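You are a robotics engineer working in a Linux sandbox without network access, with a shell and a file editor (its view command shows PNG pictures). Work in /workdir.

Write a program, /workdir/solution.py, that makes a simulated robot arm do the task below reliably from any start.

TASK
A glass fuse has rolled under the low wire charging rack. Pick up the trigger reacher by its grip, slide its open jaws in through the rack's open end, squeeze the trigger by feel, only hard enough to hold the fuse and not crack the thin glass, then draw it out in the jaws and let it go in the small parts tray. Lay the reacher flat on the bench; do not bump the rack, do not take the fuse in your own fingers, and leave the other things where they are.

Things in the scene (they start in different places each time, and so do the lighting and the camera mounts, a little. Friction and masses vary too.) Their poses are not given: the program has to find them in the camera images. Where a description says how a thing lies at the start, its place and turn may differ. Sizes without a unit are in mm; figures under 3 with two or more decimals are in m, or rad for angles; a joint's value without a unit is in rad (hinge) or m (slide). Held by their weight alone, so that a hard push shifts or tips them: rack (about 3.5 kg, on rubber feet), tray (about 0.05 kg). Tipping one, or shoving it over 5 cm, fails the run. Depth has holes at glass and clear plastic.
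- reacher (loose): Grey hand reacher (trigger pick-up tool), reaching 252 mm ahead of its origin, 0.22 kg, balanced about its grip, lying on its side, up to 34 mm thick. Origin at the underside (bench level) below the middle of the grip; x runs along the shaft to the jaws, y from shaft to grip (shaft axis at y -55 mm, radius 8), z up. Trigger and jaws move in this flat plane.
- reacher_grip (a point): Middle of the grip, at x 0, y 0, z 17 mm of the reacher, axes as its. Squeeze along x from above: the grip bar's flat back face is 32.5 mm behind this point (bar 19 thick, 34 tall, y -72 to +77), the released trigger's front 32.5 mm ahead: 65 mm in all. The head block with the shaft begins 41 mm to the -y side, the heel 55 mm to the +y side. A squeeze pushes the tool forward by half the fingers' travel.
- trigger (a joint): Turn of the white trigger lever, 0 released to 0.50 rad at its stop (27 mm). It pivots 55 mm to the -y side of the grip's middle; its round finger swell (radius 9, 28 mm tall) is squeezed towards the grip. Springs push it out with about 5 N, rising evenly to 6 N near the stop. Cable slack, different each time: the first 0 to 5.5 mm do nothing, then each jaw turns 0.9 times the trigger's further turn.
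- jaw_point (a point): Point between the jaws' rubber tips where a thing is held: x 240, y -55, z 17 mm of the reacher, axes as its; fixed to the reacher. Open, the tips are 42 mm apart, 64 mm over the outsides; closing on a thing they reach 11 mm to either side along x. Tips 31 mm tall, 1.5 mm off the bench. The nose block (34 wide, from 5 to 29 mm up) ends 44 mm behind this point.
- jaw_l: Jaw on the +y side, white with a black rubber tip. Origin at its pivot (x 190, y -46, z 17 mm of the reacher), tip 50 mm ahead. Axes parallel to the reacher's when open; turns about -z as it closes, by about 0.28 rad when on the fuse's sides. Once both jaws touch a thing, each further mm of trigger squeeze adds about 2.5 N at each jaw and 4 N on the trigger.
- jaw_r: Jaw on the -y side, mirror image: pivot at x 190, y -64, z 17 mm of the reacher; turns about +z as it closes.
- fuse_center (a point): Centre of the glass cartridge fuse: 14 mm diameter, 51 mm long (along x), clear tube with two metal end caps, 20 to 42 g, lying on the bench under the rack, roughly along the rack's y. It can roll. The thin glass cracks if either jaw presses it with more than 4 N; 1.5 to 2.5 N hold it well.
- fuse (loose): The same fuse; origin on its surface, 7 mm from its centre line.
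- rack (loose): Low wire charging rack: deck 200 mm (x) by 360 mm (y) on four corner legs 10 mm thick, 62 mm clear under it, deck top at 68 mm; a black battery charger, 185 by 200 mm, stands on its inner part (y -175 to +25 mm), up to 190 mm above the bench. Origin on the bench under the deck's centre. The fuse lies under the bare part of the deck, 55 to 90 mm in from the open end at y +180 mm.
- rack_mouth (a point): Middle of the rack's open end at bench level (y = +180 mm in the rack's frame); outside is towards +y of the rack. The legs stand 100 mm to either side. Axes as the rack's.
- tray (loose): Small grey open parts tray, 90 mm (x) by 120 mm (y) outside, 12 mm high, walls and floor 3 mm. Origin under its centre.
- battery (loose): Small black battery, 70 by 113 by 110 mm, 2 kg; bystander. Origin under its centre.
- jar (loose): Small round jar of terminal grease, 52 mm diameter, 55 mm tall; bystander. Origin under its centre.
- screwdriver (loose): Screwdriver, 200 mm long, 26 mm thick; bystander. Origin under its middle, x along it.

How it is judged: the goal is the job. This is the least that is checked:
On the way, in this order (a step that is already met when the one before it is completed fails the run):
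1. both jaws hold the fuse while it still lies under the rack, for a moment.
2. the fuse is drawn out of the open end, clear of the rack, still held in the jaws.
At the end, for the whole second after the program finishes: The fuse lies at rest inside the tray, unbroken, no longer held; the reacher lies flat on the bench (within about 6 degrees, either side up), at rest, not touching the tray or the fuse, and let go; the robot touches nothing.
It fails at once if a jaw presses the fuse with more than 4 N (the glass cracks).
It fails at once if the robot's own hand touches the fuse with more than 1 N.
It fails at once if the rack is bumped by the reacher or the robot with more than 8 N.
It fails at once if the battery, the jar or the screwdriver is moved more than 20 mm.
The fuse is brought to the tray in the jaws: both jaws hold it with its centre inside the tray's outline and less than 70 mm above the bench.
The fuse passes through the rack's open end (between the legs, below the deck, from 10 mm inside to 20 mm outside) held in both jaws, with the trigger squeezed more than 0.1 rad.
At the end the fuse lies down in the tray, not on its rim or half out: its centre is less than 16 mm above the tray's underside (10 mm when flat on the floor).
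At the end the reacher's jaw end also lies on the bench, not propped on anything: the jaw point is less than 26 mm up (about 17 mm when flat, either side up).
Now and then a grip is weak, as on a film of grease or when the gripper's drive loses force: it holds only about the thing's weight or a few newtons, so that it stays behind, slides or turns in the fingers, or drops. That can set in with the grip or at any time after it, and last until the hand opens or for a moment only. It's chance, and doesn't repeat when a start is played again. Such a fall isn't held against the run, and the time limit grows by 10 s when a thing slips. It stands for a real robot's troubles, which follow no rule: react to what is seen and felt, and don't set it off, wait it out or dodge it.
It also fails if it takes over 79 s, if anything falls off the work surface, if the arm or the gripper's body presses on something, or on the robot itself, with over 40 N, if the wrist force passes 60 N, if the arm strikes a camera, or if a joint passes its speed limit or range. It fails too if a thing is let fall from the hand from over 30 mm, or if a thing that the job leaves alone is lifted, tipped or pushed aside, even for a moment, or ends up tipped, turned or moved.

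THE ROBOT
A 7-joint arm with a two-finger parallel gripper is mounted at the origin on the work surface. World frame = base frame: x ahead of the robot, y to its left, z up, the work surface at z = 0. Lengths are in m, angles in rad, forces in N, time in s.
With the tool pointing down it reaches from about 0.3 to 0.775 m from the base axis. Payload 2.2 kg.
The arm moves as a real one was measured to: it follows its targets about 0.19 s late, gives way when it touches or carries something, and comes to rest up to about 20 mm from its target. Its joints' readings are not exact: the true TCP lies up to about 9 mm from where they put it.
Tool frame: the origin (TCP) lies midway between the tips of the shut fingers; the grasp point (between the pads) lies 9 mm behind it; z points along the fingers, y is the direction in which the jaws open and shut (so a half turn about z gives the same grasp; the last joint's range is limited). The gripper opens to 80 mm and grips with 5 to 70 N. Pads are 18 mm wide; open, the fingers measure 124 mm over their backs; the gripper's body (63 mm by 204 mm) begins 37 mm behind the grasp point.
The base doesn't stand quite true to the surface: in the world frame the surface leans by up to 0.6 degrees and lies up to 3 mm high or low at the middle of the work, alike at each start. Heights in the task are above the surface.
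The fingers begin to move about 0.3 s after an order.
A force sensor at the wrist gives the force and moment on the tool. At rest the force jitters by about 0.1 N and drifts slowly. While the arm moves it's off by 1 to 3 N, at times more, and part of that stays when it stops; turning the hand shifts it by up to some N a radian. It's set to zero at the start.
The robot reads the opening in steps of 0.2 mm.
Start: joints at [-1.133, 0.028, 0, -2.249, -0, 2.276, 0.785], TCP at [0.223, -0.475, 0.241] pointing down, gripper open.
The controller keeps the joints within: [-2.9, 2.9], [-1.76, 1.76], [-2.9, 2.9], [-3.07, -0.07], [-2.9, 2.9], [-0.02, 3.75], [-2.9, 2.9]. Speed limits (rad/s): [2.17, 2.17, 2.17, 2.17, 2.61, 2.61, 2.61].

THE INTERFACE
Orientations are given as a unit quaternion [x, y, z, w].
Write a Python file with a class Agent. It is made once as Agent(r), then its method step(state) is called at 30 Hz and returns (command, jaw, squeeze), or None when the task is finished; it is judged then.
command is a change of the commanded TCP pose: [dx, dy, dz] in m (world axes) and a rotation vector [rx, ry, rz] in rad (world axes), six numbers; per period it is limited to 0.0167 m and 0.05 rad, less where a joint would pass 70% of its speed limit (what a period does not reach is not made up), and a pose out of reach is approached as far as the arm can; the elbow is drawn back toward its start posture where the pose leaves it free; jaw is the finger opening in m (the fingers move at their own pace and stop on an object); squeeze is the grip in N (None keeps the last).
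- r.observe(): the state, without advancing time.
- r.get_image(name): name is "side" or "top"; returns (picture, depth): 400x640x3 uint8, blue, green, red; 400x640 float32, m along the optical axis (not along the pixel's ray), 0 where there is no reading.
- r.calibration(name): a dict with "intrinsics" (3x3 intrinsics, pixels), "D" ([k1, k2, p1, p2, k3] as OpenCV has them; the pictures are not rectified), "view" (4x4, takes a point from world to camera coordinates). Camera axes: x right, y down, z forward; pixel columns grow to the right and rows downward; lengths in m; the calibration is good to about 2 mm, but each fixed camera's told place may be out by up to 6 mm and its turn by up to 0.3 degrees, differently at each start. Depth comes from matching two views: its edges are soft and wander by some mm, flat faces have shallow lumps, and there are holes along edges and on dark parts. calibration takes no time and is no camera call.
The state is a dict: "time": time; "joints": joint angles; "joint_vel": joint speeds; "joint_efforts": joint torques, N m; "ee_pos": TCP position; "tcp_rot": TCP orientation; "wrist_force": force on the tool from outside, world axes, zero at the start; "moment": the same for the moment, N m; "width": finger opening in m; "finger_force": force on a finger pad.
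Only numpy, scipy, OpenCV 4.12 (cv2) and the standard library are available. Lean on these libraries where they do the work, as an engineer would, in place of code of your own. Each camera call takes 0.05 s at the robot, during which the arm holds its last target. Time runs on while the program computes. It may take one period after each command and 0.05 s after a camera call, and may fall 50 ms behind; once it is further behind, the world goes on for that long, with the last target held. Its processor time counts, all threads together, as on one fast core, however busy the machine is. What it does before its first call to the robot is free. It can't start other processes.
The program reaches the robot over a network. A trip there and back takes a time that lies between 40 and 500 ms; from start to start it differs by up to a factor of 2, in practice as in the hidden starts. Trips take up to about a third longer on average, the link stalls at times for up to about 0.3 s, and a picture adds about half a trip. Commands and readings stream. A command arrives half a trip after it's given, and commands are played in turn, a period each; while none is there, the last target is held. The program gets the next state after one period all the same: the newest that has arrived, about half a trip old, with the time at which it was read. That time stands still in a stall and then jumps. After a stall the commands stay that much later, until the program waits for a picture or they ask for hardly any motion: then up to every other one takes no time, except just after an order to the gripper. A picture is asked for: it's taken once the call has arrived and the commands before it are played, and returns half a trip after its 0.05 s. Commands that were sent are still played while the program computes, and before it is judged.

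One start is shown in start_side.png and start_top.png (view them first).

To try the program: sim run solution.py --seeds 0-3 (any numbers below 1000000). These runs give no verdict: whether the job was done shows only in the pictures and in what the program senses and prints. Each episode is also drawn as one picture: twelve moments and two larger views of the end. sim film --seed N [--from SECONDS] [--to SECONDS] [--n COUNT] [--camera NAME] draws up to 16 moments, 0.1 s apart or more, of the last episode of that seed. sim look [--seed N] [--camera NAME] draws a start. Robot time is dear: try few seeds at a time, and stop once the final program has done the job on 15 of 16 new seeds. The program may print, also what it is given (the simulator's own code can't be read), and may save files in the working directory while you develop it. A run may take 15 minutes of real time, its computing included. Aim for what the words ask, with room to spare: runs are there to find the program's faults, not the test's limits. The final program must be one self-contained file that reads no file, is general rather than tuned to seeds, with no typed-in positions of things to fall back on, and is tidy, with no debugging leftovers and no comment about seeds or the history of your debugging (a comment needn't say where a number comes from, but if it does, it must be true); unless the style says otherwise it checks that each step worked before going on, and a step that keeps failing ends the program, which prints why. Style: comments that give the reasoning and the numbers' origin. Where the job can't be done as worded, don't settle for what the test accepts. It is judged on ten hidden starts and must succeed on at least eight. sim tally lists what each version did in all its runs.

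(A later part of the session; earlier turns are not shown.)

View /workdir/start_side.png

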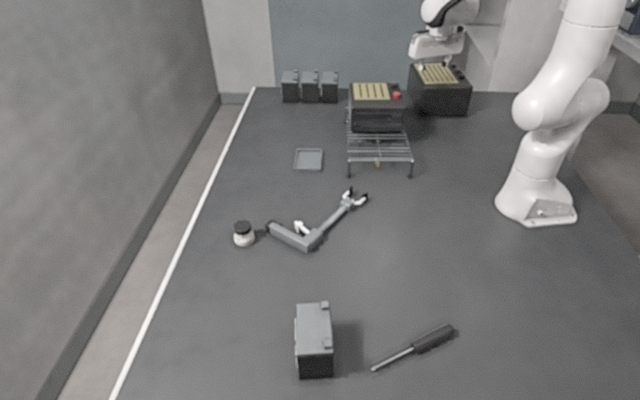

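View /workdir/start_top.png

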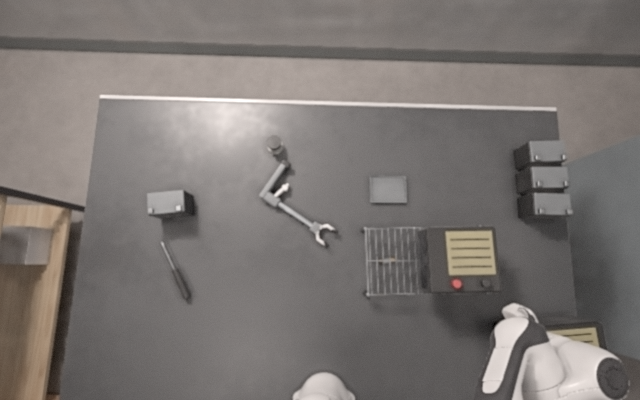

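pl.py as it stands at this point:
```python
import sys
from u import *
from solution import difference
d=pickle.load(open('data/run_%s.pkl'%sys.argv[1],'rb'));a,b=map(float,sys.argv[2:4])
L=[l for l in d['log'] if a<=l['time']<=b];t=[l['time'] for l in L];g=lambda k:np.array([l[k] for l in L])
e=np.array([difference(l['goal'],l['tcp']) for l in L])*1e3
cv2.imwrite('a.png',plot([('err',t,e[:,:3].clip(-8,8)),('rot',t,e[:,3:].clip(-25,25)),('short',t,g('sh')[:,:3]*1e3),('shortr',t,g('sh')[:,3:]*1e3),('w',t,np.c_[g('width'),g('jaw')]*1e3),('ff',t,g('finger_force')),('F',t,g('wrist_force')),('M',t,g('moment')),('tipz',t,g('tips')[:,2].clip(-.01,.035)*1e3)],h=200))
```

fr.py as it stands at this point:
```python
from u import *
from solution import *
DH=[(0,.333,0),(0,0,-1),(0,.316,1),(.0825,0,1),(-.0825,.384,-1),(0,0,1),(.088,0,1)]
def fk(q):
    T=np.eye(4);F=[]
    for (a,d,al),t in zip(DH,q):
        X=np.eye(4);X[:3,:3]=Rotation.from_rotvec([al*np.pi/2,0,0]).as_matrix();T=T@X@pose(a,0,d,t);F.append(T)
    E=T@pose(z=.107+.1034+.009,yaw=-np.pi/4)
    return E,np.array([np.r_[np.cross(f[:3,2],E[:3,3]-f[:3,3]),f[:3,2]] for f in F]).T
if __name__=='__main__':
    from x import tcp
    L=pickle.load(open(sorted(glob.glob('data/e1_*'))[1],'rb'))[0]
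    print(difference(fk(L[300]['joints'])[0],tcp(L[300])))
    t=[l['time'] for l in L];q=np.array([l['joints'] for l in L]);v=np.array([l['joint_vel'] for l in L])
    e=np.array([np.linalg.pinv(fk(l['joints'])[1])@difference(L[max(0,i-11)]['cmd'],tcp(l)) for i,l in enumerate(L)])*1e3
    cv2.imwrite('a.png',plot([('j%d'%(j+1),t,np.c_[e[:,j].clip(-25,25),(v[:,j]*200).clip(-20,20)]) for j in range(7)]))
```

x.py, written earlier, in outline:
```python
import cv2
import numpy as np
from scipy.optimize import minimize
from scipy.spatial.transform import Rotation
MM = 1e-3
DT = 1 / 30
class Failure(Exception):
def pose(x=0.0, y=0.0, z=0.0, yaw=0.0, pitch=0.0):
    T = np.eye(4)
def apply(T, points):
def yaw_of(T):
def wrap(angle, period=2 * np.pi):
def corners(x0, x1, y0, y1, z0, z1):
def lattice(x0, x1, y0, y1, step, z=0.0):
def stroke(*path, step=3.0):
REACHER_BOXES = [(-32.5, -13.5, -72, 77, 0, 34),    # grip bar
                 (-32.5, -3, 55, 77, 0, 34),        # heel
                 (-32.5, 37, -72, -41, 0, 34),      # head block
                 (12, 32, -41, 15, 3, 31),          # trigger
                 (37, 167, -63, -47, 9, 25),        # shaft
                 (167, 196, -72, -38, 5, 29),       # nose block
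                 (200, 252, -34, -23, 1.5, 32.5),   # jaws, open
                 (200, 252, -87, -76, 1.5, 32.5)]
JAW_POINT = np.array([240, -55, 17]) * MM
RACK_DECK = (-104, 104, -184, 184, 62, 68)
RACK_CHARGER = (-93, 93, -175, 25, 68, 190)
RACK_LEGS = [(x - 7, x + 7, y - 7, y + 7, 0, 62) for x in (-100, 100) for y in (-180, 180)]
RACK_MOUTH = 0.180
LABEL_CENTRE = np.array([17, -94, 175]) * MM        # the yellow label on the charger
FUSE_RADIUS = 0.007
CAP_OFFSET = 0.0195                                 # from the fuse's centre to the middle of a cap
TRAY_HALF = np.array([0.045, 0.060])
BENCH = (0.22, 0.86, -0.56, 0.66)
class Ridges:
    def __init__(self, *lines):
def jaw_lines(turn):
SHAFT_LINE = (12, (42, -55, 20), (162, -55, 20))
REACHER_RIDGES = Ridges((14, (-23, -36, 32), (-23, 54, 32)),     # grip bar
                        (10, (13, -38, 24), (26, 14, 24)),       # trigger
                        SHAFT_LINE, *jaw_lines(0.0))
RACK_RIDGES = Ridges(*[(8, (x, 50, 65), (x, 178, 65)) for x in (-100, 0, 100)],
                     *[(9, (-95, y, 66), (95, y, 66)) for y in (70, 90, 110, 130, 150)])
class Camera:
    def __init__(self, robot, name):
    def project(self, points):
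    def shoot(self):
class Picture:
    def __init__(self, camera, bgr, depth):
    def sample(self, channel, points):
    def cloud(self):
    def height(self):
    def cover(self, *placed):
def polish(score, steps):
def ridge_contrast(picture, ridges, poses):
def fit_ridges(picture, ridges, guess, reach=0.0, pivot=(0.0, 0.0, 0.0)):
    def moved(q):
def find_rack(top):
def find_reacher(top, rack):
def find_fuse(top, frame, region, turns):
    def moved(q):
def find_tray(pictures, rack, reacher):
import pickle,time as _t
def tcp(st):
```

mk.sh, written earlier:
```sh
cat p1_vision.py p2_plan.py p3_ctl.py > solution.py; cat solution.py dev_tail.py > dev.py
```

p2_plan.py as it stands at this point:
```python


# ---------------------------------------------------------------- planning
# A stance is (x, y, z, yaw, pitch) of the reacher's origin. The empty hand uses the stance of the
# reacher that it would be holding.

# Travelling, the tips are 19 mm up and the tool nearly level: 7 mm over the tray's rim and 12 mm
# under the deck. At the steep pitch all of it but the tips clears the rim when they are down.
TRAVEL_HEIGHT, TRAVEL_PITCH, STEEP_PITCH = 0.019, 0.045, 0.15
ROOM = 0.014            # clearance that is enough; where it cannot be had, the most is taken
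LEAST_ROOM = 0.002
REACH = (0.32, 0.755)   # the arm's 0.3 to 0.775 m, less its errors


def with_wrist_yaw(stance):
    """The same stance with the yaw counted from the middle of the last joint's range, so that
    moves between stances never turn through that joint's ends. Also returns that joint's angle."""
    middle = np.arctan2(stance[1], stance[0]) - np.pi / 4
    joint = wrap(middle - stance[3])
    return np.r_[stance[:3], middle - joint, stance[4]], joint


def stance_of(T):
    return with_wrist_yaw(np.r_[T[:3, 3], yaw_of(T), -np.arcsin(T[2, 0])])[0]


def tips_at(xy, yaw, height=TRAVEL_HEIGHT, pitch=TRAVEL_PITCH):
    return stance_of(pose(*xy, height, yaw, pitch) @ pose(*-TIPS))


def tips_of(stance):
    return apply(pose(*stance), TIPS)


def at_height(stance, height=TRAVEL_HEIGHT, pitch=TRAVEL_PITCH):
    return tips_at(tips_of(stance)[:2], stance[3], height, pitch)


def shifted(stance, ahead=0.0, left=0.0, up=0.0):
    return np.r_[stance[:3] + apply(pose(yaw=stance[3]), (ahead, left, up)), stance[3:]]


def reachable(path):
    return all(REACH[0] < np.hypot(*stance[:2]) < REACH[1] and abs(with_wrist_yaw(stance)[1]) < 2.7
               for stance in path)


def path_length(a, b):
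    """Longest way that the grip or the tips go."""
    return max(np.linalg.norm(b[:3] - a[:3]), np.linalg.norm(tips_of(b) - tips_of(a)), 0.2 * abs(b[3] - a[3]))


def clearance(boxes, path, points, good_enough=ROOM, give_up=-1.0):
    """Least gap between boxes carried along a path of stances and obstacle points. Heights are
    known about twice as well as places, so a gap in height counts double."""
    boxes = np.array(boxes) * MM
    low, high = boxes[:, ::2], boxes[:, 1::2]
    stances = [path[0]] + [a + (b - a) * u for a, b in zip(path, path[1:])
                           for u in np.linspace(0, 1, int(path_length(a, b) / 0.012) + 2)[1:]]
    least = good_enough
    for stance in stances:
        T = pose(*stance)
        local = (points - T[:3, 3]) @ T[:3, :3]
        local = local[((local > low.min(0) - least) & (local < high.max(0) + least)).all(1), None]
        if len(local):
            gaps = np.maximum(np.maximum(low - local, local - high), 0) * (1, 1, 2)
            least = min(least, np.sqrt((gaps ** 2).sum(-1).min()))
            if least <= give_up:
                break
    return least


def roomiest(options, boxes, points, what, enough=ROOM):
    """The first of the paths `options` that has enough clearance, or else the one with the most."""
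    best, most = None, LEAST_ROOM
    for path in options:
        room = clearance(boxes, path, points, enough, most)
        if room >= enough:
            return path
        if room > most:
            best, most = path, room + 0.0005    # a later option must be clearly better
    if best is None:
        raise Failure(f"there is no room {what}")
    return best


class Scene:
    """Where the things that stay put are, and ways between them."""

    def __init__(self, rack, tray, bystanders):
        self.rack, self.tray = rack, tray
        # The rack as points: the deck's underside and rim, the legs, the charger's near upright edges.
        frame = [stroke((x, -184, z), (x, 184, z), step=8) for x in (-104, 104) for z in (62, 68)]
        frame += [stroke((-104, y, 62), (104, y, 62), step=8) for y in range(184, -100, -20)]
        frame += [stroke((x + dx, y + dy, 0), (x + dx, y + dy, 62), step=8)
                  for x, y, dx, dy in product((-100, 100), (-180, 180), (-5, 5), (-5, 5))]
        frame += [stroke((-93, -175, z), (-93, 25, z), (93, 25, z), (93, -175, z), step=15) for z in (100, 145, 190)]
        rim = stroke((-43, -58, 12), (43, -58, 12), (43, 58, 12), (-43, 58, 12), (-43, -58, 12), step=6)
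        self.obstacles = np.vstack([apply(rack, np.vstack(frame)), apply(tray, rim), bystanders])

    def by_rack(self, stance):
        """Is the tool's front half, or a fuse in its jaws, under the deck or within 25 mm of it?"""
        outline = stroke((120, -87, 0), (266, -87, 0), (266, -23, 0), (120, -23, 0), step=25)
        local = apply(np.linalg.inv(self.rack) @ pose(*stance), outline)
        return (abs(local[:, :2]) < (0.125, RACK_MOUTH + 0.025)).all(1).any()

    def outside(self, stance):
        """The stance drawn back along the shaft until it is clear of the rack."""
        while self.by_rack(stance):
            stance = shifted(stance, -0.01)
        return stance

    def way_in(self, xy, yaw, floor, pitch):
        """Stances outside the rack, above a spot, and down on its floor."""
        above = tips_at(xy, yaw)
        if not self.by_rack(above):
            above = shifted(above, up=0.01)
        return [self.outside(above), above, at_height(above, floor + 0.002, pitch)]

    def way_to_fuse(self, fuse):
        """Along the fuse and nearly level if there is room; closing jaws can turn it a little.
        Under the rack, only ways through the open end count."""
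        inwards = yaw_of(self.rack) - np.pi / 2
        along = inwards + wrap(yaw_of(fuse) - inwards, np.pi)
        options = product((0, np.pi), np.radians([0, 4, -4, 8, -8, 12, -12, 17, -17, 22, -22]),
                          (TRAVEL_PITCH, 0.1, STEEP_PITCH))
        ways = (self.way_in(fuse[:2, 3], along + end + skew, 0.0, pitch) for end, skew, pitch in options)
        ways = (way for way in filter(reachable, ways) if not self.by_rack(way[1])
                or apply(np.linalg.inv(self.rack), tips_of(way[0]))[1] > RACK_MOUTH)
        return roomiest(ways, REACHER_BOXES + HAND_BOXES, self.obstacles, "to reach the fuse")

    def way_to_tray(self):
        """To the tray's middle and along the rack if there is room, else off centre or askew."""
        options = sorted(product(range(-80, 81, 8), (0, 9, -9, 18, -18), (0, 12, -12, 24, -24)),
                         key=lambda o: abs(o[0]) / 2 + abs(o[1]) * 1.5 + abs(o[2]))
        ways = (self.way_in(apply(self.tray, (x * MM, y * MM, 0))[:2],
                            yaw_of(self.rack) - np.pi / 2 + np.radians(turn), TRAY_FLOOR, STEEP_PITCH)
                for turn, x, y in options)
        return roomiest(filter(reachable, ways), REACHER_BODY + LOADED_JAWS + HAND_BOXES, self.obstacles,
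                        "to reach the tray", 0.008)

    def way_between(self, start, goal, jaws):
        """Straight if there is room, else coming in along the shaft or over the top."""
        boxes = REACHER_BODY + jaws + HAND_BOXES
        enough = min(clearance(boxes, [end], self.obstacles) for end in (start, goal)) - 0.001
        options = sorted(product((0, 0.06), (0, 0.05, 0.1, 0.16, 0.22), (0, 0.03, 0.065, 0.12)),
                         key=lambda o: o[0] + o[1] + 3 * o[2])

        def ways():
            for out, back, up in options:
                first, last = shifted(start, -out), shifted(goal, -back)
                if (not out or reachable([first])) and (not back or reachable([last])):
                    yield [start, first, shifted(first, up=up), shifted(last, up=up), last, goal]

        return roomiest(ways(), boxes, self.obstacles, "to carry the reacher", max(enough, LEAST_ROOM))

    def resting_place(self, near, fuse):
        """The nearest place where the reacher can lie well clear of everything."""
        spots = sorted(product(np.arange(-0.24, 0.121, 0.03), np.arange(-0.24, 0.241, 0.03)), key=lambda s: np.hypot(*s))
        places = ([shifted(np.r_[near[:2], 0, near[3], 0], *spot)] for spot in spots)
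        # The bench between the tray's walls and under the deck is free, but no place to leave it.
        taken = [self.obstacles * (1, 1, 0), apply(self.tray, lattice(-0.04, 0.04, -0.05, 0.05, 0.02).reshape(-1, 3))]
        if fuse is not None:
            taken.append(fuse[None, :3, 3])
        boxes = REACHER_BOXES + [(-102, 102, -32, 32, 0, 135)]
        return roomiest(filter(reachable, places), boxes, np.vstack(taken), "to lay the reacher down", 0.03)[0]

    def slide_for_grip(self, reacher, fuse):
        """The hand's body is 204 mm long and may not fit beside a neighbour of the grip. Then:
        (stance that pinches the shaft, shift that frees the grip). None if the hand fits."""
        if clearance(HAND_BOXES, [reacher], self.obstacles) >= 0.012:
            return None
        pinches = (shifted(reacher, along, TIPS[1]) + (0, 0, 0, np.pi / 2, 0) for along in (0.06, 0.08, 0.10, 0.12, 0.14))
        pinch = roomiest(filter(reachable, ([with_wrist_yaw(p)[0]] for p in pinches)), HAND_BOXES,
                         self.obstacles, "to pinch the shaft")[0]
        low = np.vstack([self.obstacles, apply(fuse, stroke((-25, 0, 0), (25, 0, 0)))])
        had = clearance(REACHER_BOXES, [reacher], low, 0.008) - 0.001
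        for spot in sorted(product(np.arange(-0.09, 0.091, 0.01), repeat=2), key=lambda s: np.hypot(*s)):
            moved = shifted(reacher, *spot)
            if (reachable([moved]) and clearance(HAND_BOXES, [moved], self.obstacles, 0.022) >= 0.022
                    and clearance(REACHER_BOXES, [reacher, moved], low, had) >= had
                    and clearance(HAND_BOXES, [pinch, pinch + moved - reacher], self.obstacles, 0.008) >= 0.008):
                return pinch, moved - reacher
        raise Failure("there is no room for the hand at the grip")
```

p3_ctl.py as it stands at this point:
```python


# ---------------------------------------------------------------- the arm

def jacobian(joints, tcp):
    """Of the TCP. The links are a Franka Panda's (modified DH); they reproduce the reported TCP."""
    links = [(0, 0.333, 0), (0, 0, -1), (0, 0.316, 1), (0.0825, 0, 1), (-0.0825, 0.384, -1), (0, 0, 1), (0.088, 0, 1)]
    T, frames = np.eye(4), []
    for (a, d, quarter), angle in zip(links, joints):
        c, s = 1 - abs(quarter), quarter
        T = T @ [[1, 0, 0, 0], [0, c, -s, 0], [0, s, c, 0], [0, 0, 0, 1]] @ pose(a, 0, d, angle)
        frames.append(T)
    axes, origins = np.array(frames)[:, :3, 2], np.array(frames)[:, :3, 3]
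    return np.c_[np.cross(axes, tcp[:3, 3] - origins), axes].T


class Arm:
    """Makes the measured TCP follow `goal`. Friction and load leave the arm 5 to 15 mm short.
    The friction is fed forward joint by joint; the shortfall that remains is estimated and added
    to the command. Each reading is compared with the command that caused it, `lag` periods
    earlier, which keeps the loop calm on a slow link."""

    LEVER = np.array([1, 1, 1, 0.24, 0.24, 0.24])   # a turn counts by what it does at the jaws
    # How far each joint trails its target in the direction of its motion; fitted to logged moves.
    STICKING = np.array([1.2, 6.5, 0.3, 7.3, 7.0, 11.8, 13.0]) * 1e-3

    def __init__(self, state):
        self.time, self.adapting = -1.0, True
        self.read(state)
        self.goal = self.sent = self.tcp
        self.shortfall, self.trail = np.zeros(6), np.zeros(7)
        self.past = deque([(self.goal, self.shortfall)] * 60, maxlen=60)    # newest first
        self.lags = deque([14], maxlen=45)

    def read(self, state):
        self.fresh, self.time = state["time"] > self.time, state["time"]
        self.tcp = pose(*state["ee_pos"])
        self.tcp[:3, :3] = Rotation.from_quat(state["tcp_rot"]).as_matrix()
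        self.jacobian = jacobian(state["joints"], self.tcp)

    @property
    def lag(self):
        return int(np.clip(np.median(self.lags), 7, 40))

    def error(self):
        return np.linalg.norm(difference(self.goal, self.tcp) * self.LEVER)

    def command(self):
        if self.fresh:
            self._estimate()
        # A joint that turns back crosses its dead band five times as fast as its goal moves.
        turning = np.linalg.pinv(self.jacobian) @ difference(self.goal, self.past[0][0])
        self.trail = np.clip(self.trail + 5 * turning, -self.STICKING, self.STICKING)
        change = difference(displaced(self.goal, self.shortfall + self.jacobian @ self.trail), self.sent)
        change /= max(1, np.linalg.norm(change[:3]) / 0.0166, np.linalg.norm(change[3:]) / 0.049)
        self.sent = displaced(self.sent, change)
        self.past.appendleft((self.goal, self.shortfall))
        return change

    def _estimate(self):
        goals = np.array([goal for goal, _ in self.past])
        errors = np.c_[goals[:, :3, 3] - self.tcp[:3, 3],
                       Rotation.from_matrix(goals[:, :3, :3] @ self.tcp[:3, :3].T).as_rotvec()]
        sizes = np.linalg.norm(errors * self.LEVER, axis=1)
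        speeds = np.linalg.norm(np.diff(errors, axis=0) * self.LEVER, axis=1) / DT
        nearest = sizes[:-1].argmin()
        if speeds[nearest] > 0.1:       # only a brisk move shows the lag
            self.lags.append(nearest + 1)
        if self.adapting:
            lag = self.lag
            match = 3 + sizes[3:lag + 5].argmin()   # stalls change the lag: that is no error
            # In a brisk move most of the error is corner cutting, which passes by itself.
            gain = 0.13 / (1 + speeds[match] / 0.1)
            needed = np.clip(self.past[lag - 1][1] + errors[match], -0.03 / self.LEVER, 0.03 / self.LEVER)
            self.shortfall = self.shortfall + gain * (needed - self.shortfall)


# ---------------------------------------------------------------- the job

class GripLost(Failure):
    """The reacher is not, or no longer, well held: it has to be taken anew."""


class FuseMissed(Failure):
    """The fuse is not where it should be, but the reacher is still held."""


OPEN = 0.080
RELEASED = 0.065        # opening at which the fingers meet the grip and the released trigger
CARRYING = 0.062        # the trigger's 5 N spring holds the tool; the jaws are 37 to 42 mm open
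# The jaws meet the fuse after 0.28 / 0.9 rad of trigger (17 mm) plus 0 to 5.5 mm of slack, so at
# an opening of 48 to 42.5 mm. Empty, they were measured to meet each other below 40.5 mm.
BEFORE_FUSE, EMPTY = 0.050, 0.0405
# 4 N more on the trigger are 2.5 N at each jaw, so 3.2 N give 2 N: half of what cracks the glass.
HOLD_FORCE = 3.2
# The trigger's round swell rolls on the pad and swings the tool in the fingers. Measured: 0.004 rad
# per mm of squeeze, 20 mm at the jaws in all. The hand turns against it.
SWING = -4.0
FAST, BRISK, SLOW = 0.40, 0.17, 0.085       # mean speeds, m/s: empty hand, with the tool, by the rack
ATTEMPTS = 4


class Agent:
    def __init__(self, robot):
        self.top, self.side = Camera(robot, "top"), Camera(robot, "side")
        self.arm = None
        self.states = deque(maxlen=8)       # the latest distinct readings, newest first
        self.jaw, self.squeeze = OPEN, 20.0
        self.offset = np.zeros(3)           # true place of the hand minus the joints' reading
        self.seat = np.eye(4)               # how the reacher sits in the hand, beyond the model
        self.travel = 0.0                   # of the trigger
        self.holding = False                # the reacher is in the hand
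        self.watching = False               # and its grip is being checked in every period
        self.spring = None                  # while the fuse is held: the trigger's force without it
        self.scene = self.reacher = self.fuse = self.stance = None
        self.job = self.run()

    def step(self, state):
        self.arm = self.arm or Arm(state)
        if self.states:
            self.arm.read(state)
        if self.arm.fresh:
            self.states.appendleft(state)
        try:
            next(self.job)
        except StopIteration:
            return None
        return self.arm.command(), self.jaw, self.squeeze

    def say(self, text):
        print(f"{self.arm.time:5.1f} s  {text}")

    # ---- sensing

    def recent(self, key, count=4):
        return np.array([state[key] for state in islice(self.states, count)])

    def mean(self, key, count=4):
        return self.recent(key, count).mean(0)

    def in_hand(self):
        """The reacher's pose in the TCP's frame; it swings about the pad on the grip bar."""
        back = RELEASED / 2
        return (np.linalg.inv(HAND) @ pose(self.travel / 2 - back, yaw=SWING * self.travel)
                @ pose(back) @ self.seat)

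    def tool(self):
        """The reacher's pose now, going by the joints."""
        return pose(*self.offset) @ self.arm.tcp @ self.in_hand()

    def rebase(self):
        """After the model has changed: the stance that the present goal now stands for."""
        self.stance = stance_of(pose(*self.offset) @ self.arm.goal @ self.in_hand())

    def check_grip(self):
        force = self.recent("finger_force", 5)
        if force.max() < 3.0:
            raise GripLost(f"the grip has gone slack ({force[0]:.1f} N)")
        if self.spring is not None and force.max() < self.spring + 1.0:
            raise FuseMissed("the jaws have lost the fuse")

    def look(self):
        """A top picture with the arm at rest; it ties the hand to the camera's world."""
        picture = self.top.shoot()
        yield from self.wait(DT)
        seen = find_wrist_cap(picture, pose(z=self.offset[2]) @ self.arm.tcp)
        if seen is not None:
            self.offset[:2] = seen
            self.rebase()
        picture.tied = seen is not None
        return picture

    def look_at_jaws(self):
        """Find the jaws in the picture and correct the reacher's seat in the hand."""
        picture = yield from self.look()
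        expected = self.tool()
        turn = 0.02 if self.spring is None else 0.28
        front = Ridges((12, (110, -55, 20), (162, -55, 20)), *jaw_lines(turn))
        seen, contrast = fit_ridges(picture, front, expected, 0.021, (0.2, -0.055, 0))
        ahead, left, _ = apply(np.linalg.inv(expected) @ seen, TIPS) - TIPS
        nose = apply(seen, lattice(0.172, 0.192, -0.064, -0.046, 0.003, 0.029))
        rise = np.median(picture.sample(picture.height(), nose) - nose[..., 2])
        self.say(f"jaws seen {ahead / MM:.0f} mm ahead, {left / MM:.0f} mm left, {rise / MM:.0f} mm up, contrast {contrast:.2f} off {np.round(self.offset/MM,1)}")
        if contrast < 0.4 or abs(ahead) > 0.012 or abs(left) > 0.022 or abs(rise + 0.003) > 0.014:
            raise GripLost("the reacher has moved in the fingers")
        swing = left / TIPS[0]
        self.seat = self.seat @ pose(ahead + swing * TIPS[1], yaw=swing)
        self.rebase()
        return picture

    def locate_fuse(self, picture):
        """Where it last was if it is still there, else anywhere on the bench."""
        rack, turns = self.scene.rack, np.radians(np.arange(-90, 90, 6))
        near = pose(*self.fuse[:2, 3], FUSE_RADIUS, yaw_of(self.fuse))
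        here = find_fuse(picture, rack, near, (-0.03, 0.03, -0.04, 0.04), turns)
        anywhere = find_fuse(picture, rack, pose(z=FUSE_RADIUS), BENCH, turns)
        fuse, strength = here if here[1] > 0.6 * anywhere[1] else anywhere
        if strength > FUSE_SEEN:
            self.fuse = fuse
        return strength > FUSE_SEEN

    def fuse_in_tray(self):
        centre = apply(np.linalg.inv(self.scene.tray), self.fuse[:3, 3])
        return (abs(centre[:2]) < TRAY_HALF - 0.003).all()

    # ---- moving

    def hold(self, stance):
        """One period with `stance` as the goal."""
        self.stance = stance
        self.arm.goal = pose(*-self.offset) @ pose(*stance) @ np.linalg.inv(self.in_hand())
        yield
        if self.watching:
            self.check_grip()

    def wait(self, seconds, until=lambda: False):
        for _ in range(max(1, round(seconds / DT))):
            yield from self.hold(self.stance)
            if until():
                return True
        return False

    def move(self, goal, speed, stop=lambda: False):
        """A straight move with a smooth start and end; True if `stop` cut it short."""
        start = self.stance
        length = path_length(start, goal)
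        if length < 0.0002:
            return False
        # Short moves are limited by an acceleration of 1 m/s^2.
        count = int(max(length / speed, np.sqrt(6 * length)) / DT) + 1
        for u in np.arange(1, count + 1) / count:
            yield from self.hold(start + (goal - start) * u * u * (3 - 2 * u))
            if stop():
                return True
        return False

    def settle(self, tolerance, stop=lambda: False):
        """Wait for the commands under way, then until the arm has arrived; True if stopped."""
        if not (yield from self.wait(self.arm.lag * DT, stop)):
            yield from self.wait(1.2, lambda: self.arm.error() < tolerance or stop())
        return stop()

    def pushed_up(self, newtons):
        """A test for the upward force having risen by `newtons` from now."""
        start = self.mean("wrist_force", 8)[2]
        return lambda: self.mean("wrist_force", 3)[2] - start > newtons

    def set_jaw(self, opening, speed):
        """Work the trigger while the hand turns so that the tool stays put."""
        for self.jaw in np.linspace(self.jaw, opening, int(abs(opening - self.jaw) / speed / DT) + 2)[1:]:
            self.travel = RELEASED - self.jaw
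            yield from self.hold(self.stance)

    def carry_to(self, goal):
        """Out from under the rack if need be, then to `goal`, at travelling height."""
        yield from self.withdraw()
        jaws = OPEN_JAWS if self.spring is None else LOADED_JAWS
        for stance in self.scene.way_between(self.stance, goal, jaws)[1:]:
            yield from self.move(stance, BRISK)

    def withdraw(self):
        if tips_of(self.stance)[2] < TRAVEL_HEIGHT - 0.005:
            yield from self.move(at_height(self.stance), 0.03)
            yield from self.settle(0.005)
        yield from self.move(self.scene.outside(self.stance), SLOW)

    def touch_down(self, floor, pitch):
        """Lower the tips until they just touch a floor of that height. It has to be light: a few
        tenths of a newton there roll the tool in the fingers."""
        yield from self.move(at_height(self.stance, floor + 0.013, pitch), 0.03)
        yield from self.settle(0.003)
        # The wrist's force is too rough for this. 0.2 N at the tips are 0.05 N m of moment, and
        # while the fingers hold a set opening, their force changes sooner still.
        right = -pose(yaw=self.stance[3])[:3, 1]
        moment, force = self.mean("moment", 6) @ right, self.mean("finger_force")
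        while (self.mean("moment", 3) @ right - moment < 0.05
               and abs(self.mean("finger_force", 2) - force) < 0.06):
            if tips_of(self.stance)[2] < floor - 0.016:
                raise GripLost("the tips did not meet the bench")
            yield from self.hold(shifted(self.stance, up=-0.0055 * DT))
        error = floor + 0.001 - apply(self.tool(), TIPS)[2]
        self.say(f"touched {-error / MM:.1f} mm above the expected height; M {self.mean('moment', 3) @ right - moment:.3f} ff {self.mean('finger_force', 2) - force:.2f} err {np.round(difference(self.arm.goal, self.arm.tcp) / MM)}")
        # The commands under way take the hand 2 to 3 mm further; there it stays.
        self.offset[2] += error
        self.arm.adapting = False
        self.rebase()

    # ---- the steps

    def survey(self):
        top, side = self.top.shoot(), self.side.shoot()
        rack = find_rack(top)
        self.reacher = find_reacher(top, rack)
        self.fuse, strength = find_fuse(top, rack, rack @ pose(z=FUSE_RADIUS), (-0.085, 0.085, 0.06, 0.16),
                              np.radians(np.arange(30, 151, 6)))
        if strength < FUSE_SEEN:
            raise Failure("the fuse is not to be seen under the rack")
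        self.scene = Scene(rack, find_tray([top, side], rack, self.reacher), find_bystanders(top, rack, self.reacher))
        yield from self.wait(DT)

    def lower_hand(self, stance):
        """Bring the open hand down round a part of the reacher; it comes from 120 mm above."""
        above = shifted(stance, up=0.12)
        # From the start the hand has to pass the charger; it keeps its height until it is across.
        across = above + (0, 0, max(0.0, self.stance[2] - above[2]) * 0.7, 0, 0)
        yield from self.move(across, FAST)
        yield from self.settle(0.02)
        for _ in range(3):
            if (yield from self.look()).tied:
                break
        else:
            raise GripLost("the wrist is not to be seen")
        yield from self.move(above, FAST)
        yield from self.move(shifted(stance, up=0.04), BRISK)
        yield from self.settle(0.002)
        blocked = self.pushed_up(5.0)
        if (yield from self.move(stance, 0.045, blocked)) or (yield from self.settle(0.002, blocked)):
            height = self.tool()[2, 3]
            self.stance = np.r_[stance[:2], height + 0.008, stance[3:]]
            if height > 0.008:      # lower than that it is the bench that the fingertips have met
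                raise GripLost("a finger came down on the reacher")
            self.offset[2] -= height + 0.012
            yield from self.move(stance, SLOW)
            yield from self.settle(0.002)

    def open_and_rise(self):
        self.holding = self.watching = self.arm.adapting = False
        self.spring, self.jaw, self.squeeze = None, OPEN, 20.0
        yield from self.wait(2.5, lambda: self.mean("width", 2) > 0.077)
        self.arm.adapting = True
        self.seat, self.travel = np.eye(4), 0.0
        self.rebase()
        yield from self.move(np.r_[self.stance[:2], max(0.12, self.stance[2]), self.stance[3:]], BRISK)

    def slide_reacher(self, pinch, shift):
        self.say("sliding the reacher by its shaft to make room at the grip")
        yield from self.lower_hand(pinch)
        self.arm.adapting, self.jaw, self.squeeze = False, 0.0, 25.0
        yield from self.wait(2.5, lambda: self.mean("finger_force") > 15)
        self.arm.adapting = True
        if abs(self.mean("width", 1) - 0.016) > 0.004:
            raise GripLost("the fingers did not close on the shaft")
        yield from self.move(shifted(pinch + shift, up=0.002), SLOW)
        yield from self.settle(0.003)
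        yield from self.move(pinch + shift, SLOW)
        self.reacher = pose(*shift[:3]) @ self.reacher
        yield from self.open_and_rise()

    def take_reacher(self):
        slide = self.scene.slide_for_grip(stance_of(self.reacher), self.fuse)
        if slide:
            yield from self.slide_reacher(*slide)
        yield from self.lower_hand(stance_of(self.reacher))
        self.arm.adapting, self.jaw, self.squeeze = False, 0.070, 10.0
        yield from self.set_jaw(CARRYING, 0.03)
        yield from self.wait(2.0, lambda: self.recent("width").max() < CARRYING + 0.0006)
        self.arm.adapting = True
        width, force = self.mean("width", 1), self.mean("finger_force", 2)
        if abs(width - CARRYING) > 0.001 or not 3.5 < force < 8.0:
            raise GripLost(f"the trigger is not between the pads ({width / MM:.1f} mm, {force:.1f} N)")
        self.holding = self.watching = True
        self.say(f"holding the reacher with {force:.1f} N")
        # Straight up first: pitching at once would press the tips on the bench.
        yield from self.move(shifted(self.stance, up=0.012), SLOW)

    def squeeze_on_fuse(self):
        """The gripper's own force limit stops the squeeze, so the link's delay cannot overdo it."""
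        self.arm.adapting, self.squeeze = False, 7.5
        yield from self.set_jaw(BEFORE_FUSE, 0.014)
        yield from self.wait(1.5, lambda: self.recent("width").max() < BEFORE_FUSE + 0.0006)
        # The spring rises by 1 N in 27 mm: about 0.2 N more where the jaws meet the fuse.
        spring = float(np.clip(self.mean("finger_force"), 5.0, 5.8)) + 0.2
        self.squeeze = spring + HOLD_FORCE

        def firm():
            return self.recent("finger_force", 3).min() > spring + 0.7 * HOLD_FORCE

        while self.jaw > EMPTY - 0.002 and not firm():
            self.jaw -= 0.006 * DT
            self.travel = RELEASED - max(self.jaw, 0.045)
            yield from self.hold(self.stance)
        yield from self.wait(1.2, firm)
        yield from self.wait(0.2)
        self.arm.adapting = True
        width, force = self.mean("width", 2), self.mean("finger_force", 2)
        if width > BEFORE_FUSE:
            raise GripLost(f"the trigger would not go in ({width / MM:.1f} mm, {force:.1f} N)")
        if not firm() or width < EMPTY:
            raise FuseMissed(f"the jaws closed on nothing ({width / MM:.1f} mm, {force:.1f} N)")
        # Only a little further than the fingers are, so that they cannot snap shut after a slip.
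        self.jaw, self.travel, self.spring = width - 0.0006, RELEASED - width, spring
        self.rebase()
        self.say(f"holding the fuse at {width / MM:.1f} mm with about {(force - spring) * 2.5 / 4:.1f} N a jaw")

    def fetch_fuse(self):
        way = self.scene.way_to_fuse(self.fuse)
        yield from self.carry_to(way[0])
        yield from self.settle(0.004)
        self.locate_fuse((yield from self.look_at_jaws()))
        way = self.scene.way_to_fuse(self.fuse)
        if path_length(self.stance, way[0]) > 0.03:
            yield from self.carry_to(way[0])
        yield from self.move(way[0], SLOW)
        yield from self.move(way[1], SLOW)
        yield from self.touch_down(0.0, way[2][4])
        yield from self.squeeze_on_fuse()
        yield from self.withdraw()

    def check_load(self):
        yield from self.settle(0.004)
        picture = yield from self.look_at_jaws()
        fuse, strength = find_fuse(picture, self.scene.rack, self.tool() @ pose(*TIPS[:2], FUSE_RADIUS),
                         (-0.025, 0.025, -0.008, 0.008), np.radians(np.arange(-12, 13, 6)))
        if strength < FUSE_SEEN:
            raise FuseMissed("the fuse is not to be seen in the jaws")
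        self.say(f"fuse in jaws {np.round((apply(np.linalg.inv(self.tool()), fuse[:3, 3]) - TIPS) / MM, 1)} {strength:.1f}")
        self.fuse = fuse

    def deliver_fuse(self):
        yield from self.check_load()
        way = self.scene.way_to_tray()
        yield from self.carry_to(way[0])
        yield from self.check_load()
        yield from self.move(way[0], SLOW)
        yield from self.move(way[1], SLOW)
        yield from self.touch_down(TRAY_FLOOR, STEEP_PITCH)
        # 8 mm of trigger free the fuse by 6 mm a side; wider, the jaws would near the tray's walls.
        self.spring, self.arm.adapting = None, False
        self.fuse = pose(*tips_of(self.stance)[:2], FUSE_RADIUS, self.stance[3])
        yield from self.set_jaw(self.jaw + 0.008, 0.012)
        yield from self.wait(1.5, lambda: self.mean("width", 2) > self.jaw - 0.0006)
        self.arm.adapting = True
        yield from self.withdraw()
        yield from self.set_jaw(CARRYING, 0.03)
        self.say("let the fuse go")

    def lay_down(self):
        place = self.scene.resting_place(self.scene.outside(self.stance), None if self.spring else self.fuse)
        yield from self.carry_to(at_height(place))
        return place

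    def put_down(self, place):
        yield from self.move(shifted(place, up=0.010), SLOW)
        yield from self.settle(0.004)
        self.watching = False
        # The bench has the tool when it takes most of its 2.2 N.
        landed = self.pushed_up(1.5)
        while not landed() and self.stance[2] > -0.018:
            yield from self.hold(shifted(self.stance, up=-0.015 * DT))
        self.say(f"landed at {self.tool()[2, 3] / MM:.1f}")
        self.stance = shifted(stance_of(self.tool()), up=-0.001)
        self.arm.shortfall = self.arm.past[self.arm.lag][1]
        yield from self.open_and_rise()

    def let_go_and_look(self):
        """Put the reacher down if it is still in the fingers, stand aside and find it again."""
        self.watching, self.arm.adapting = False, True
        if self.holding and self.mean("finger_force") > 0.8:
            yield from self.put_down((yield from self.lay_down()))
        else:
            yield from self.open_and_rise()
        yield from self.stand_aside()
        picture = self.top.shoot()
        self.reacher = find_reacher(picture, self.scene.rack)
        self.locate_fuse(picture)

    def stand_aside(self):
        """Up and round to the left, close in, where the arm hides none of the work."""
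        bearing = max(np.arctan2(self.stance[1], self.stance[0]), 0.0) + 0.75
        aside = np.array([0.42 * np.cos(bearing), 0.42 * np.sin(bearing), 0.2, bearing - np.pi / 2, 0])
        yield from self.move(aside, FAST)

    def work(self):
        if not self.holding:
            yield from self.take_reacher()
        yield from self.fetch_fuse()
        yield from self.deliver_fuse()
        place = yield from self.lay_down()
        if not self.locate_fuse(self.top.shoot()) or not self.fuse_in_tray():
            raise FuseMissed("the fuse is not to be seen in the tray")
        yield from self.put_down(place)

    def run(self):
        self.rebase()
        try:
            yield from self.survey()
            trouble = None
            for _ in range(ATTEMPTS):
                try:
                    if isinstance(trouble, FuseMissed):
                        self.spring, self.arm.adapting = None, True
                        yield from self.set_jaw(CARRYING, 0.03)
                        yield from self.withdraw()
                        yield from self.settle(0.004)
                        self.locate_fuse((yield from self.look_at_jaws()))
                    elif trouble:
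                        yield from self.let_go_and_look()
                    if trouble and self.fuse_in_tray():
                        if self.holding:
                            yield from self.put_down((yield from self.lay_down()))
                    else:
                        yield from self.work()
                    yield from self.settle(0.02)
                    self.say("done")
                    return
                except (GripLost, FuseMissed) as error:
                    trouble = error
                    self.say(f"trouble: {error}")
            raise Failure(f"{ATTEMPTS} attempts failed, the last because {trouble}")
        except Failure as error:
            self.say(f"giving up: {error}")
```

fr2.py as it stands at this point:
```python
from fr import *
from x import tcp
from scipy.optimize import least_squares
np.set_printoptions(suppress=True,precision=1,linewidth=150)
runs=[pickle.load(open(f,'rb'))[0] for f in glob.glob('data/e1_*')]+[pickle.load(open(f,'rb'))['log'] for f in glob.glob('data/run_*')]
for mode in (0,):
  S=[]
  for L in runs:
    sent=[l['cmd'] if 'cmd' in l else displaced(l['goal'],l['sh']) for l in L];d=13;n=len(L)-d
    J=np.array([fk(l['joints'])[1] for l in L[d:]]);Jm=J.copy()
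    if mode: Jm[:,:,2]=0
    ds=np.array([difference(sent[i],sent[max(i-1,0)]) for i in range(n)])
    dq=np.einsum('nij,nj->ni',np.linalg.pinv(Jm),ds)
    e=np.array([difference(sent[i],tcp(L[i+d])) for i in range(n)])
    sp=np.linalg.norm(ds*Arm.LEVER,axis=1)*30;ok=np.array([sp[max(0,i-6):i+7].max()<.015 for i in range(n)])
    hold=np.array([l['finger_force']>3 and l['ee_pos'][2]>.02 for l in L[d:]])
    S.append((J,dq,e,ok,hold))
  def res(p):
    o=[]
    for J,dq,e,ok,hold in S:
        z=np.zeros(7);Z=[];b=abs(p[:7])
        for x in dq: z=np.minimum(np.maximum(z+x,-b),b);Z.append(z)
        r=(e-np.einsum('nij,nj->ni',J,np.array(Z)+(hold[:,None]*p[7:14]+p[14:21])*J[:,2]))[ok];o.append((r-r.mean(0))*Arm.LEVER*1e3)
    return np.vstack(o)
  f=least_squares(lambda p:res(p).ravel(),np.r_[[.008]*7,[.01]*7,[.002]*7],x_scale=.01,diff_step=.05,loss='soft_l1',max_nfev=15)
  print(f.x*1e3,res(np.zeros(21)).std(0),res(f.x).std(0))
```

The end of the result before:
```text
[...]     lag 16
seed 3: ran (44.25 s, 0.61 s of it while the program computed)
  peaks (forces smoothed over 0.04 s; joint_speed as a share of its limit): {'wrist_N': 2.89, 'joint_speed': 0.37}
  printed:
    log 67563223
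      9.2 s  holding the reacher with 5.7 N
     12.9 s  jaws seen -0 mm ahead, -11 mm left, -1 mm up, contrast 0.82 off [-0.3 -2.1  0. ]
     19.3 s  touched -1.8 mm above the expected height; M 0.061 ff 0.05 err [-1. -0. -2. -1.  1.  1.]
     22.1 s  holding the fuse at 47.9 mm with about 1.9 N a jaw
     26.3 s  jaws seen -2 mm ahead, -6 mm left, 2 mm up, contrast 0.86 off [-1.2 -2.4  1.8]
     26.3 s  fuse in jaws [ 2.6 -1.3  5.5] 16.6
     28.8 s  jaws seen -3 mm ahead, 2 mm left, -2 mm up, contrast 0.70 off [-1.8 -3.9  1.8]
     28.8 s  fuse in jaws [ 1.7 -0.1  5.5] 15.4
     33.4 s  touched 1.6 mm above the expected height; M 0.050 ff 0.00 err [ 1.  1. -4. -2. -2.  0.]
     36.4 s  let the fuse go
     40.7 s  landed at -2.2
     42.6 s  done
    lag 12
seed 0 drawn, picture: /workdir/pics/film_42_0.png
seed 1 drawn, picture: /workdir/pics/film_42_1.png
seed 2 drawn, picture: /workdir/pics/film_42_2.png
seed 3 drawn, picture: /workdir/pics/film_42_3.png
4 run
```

```bash
cd /workdir; python3 - <<'E'
s=open('p2_plan.py').read()
s=s.replace("if least <= give_up:","if least < give_up:").replace("points, enough, most)","points, enough, min(most, enough))")
open('p2_plan.py','w').write(s)
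s=open('p3_ctl.py').read()
s=s.replace("self.travel = RELEASED - self.jaw\n","self.travel = max(0.0, RELEASED - self.jaw)\n").replace("SWING = -4.0","SWING = -5.0").replace("Measured: 0.004 rad\n# per mm of squeeze, 20 mm","Measured: 0.005 rad\n# per mm of squeeze, 25 mm")
open('p3_ctl.py','w').write(s)
E
sh mk.sh; python3 tp.py 2>&1| cut -c1-170 | egrep '^(6|7|13|18|19|29) |no room'; python3 pl.py 34251382 0 45
```

View /workdir/a.png

```text
6 f 13.6 1.8 True 1840 slide None out 30 fuse 13 4 tray 10 -93 [0. 0.] len 132 42 120 [0.   0.11 0.   0.   0.   0.01] 0.01
7 f 22.1 3.1 True 1913 slide None out 13 fuse 18 0 tray 9 -75 [ 9. -0.] len 56 218 339 [0.   0.   0.   0.01 0.   0.03] 0.01
13 f 10.5 2.4 True 1906 slide [-0.   -0.04] out 24 fuse 14 -22 tray 8 -61 [9. 0.] len 87 87 0 [0.01 0.07 0.   0.08 0.   0.  ] 0.01
18 f 14.5 2.3 True 1978 slide None out 23 fuse 20 0 tray 8 -60 [9. 0.] len 46 278 120 [0.   0.   0.   0.23 0.   0.01] 0.02
19 f 15.3 1.6 True 1840 slide None out 30 fuse 20 0 tray 9 -64 [9. 0.] len 44 134 0 [0.   0.   0.   0.12 0.   0.  ] 0.02
29 f 20.9 2.4 True 1830 slide None out 29 fuse 18 4 tray 10 -88 [ 0. -0.] len 271 132 120 [0.   0.01 0.01 0.   0.   0.01] 0.01
```

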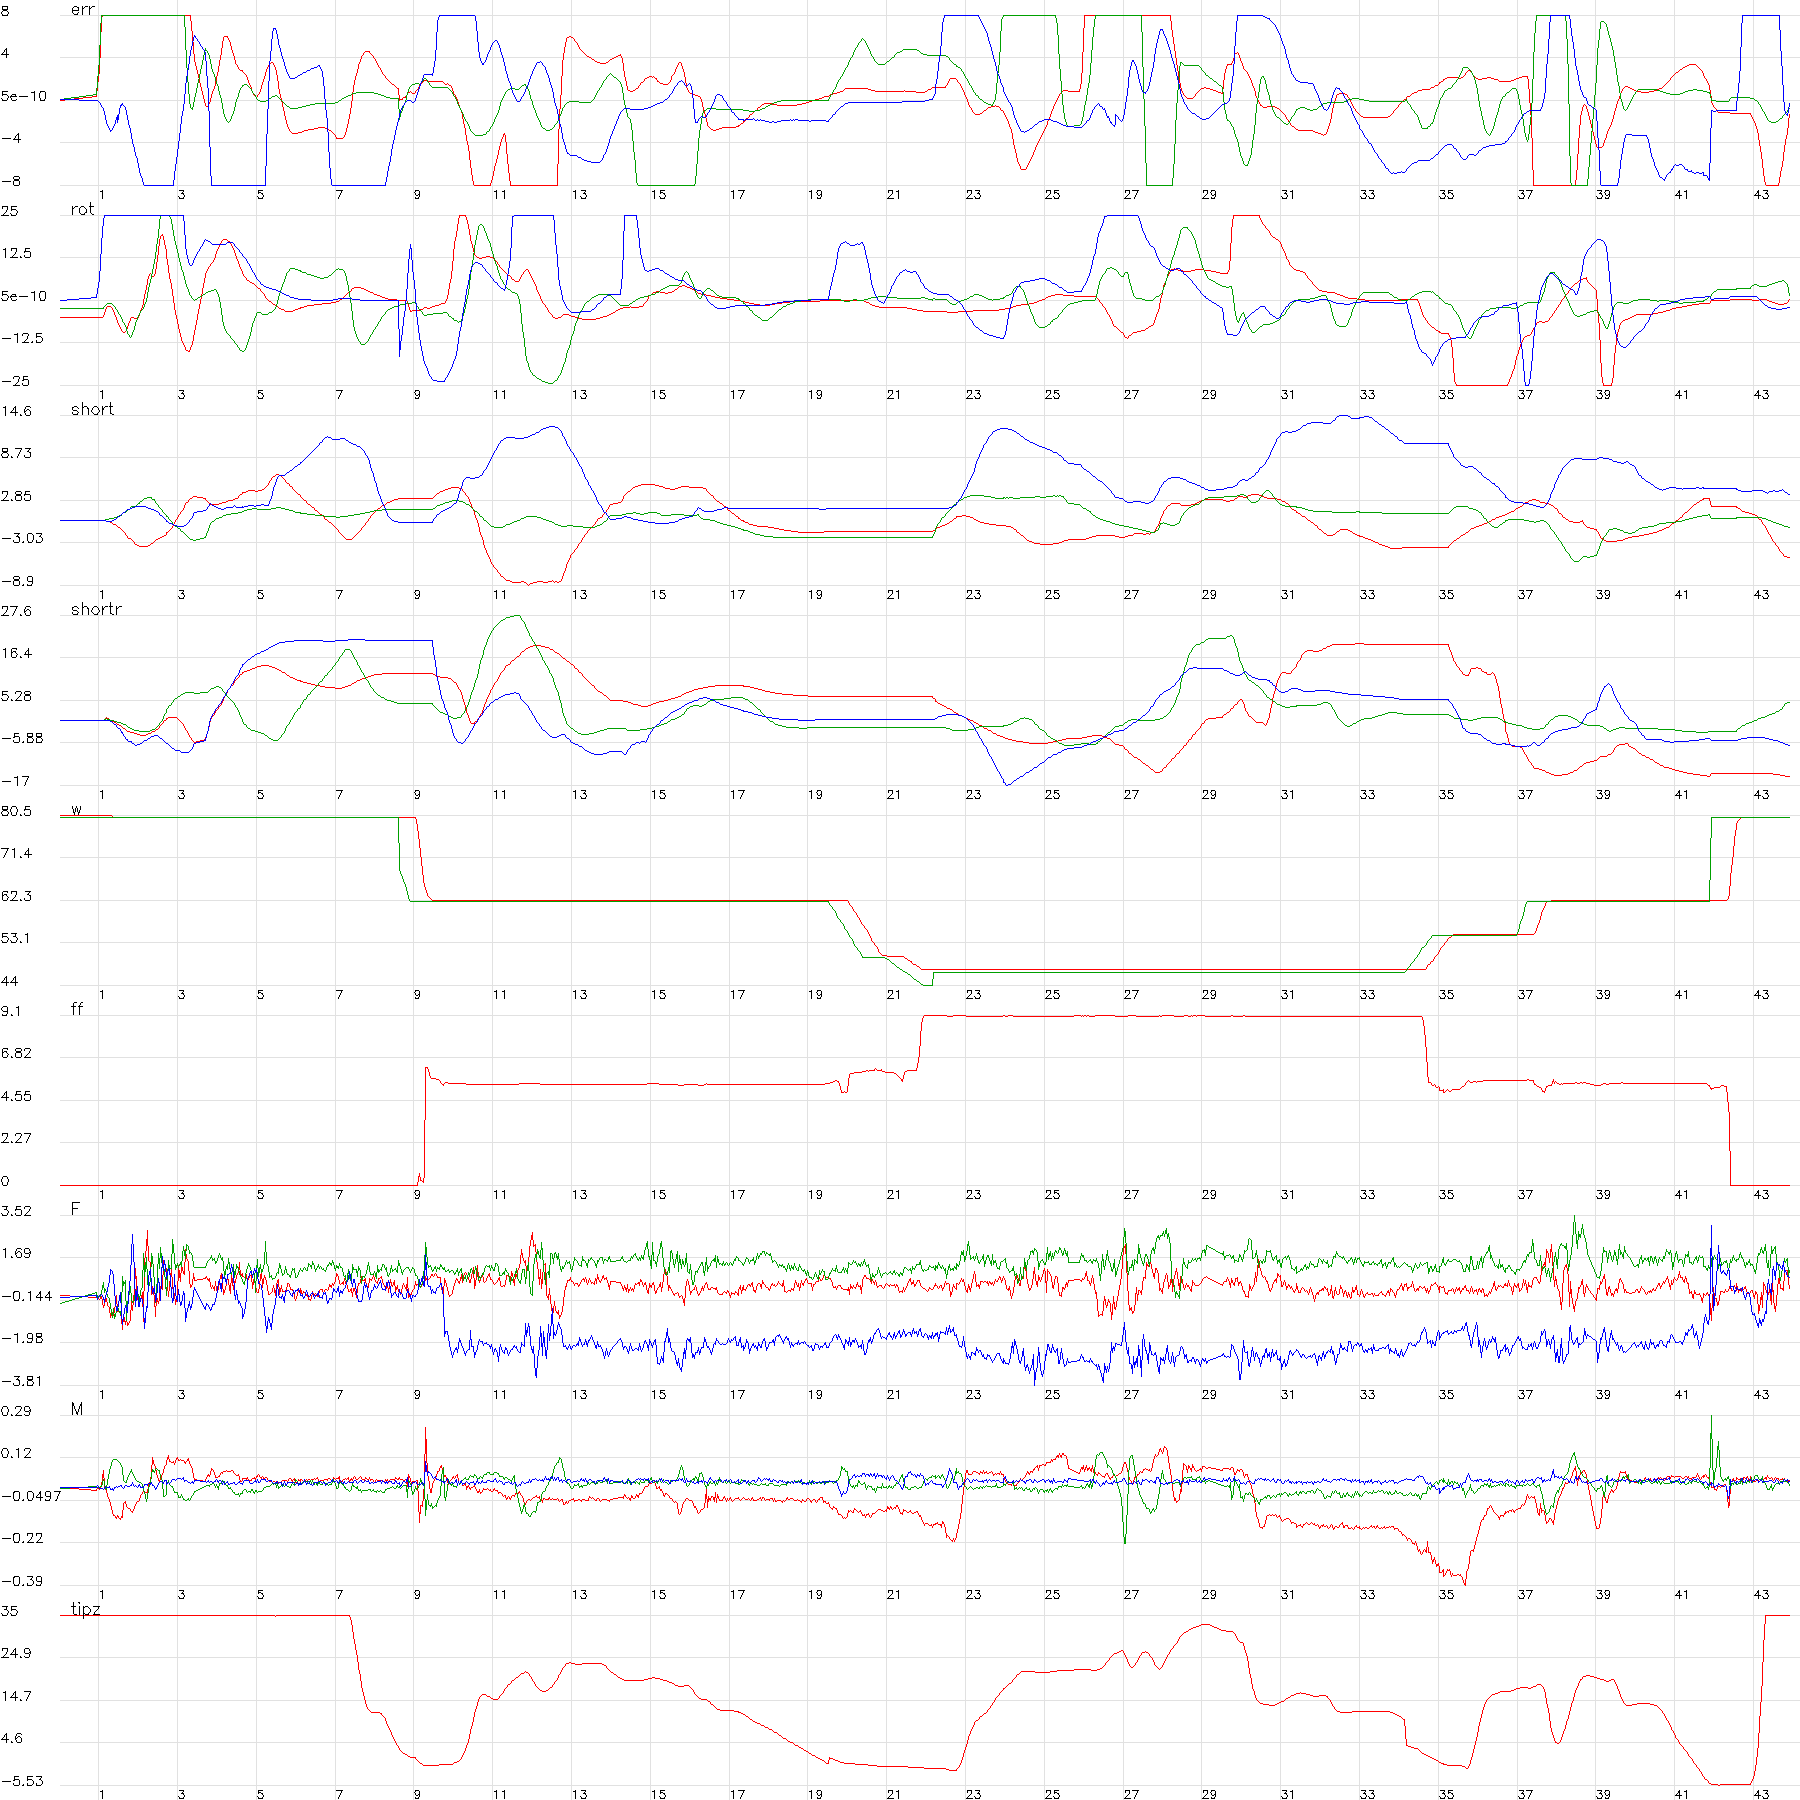

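```bash
cd /workdir; cat > fr3.py <<'E'
from fr import *
from x import tcp
from scipy.optimize import least_squares
import os
np.set_printoptions(suppress=True,precision=2,linewidth=150)
fs=sorted(glob.glob('data/run_*'),key=os.path.getmtime)
runs=[(pickle.load(open(f,'rb'))[0],0) for f in glob.glob('data/e1_*')]+[(pickle.load(open(f,'rb'))['log'],i>=3) for i,f in enumerate(fs)]
S=[]
for L,ff in runs:
    J=np.array([fk(l['joints'])[1] for l in L]);sent=[];tr=np.zeros(7)
    for i,l in enumerate(L):
        if 'cmd' in l: sent.append(l['cmd']);continue
        if ff: tr=np.clip(tr+5*np.linalg.pinv(J[i])@difference(l['goal'],L[max(i-1,0)]['goal']),-Arm.STICKING,Arm.STICKING)
        sent.append(displaced(l['goal'],l['sh']+J[i]@tr))
    d=6
    for i in range(150,len(L)-2,2):
        l=L[i];v=l['joint_vel'];mv=abs(v)>.006
        if mv.sum()<4 or L[i]['time']-L[i-15]['time']>.55 or L[i]['time']-L[i-15]['time']<.45 or np.abs(v-L[i-2]['joint_vel']).max()>.05 or l['ee_pos'][2]<.025: continue
        P=np.linalg.pinv(J[i]);S.append((J[i],P@difference(sent[i-d],tcp(l)),np.linalg.svd(J[i])[2][-1],P@difference(sent[i-d+1],sent[i-d-1])*15,v,mv,l['finger_force']>3))
J,e,n,sv,v,mv,hold=map(np.array,zip(*S));print(len(e))
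Kq=np.array([40,30,50,25,35,25,10.]);Dq=np.array([4,6,5,5,3,2,1.])
def res(p,kx):
    kx=np.repeat(kx,3);K=np.einsum('nki,k,nkj->nij',J,kx,J)+np.diag(Kq);D=np.einsum('nki,k,nkj->nij',J,np.repeat(p[7:9],3),J)+np.diag(Dq*p[9])
    m=lambda A,x:np.einsum('nij,nj->ni',A,x)
    r=(m(K,e)-m(D,v)-p[:7]*np.sign(v)-(hold*p[10]+p[11])[:,None]*J[:,2])*mv
    B=np.stack([m(K,n)*mv,m(K,sv)*mv],2);c=np.linalg.solve(B.transpose(0,2,1)@B+np.diag([1e-3,10]),m(B.transpose(0,2,1),r)[...,None])[...,0]
    r=r-m(B,c);return (m(J,np.linalg.solve(K,r[...,None])[...,0])*Arm.LEVER*1e3)
for kx in ((0,0),(200,8),(400,15),(750,15),(1200,30)):
    f=least_squares(lambda p:res(p,kx).ravel(),np.r_[[.5]*7,37,2,1,2,0],loss='soft_l1');print(kx,f.x,res(f.x,kx).std(0),f.cost)
f=least_squares(lambda p:res(p[2:],p[:2]).ravel(),np.r_[400,15,[.5]*7,37,2,1,2,0],loss='soft_l1',x_scale='jac');print(f.x,f.cost)
E
python3 fr3.py
```

```text
1219
(0, 0) [ 0.32  0.39  0.39  0.45  0.87  0.47  0.34 -4.58 -0.16  1.08  0.48 -0.15] [3.25 1.62 3.47 0.96 2.54 1.77] 8892.117779909155
(200, 8) [ 0.6   0.78  0.39  0.84  0.89  0.57  0.46 14.79  0.98  1.11  1.63  0.65] [1.06 1.18 0.96 0.71 1.11 0.82] 3033.8582785425606
(400, 15) [ 0.68  1.08  0.32  1.01  0.86  0.6   0.54 33.7   1.83  1.12  1.56  2.48] [0.99 1.14 0.82 0.77 1.13 0.76] 2476.9130739283128
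(750, 15) [ 0.62  1.56  0.35  1.33  0.83  0.49  0.53 65.66  1.61  1.08 -0.15  7.01] [1.05 1.   0.86 0.98 1.58 1.04] 2675.459410174786
(1200, 30) [ 0.62  2.26  0.42  1.57  0.77  0.47  0.72 94.94  3.11  1.08 -2.22 12.79] [1.16 1.03 0.95 1.24 1.92 0.97] 3039.245234692691
[543.23  23.89   0.74   1.31   0.28   1.08   0.82   0.64   0.65  45.11   2.94   1.13   1.1    4.16] 2393.455278200093
```

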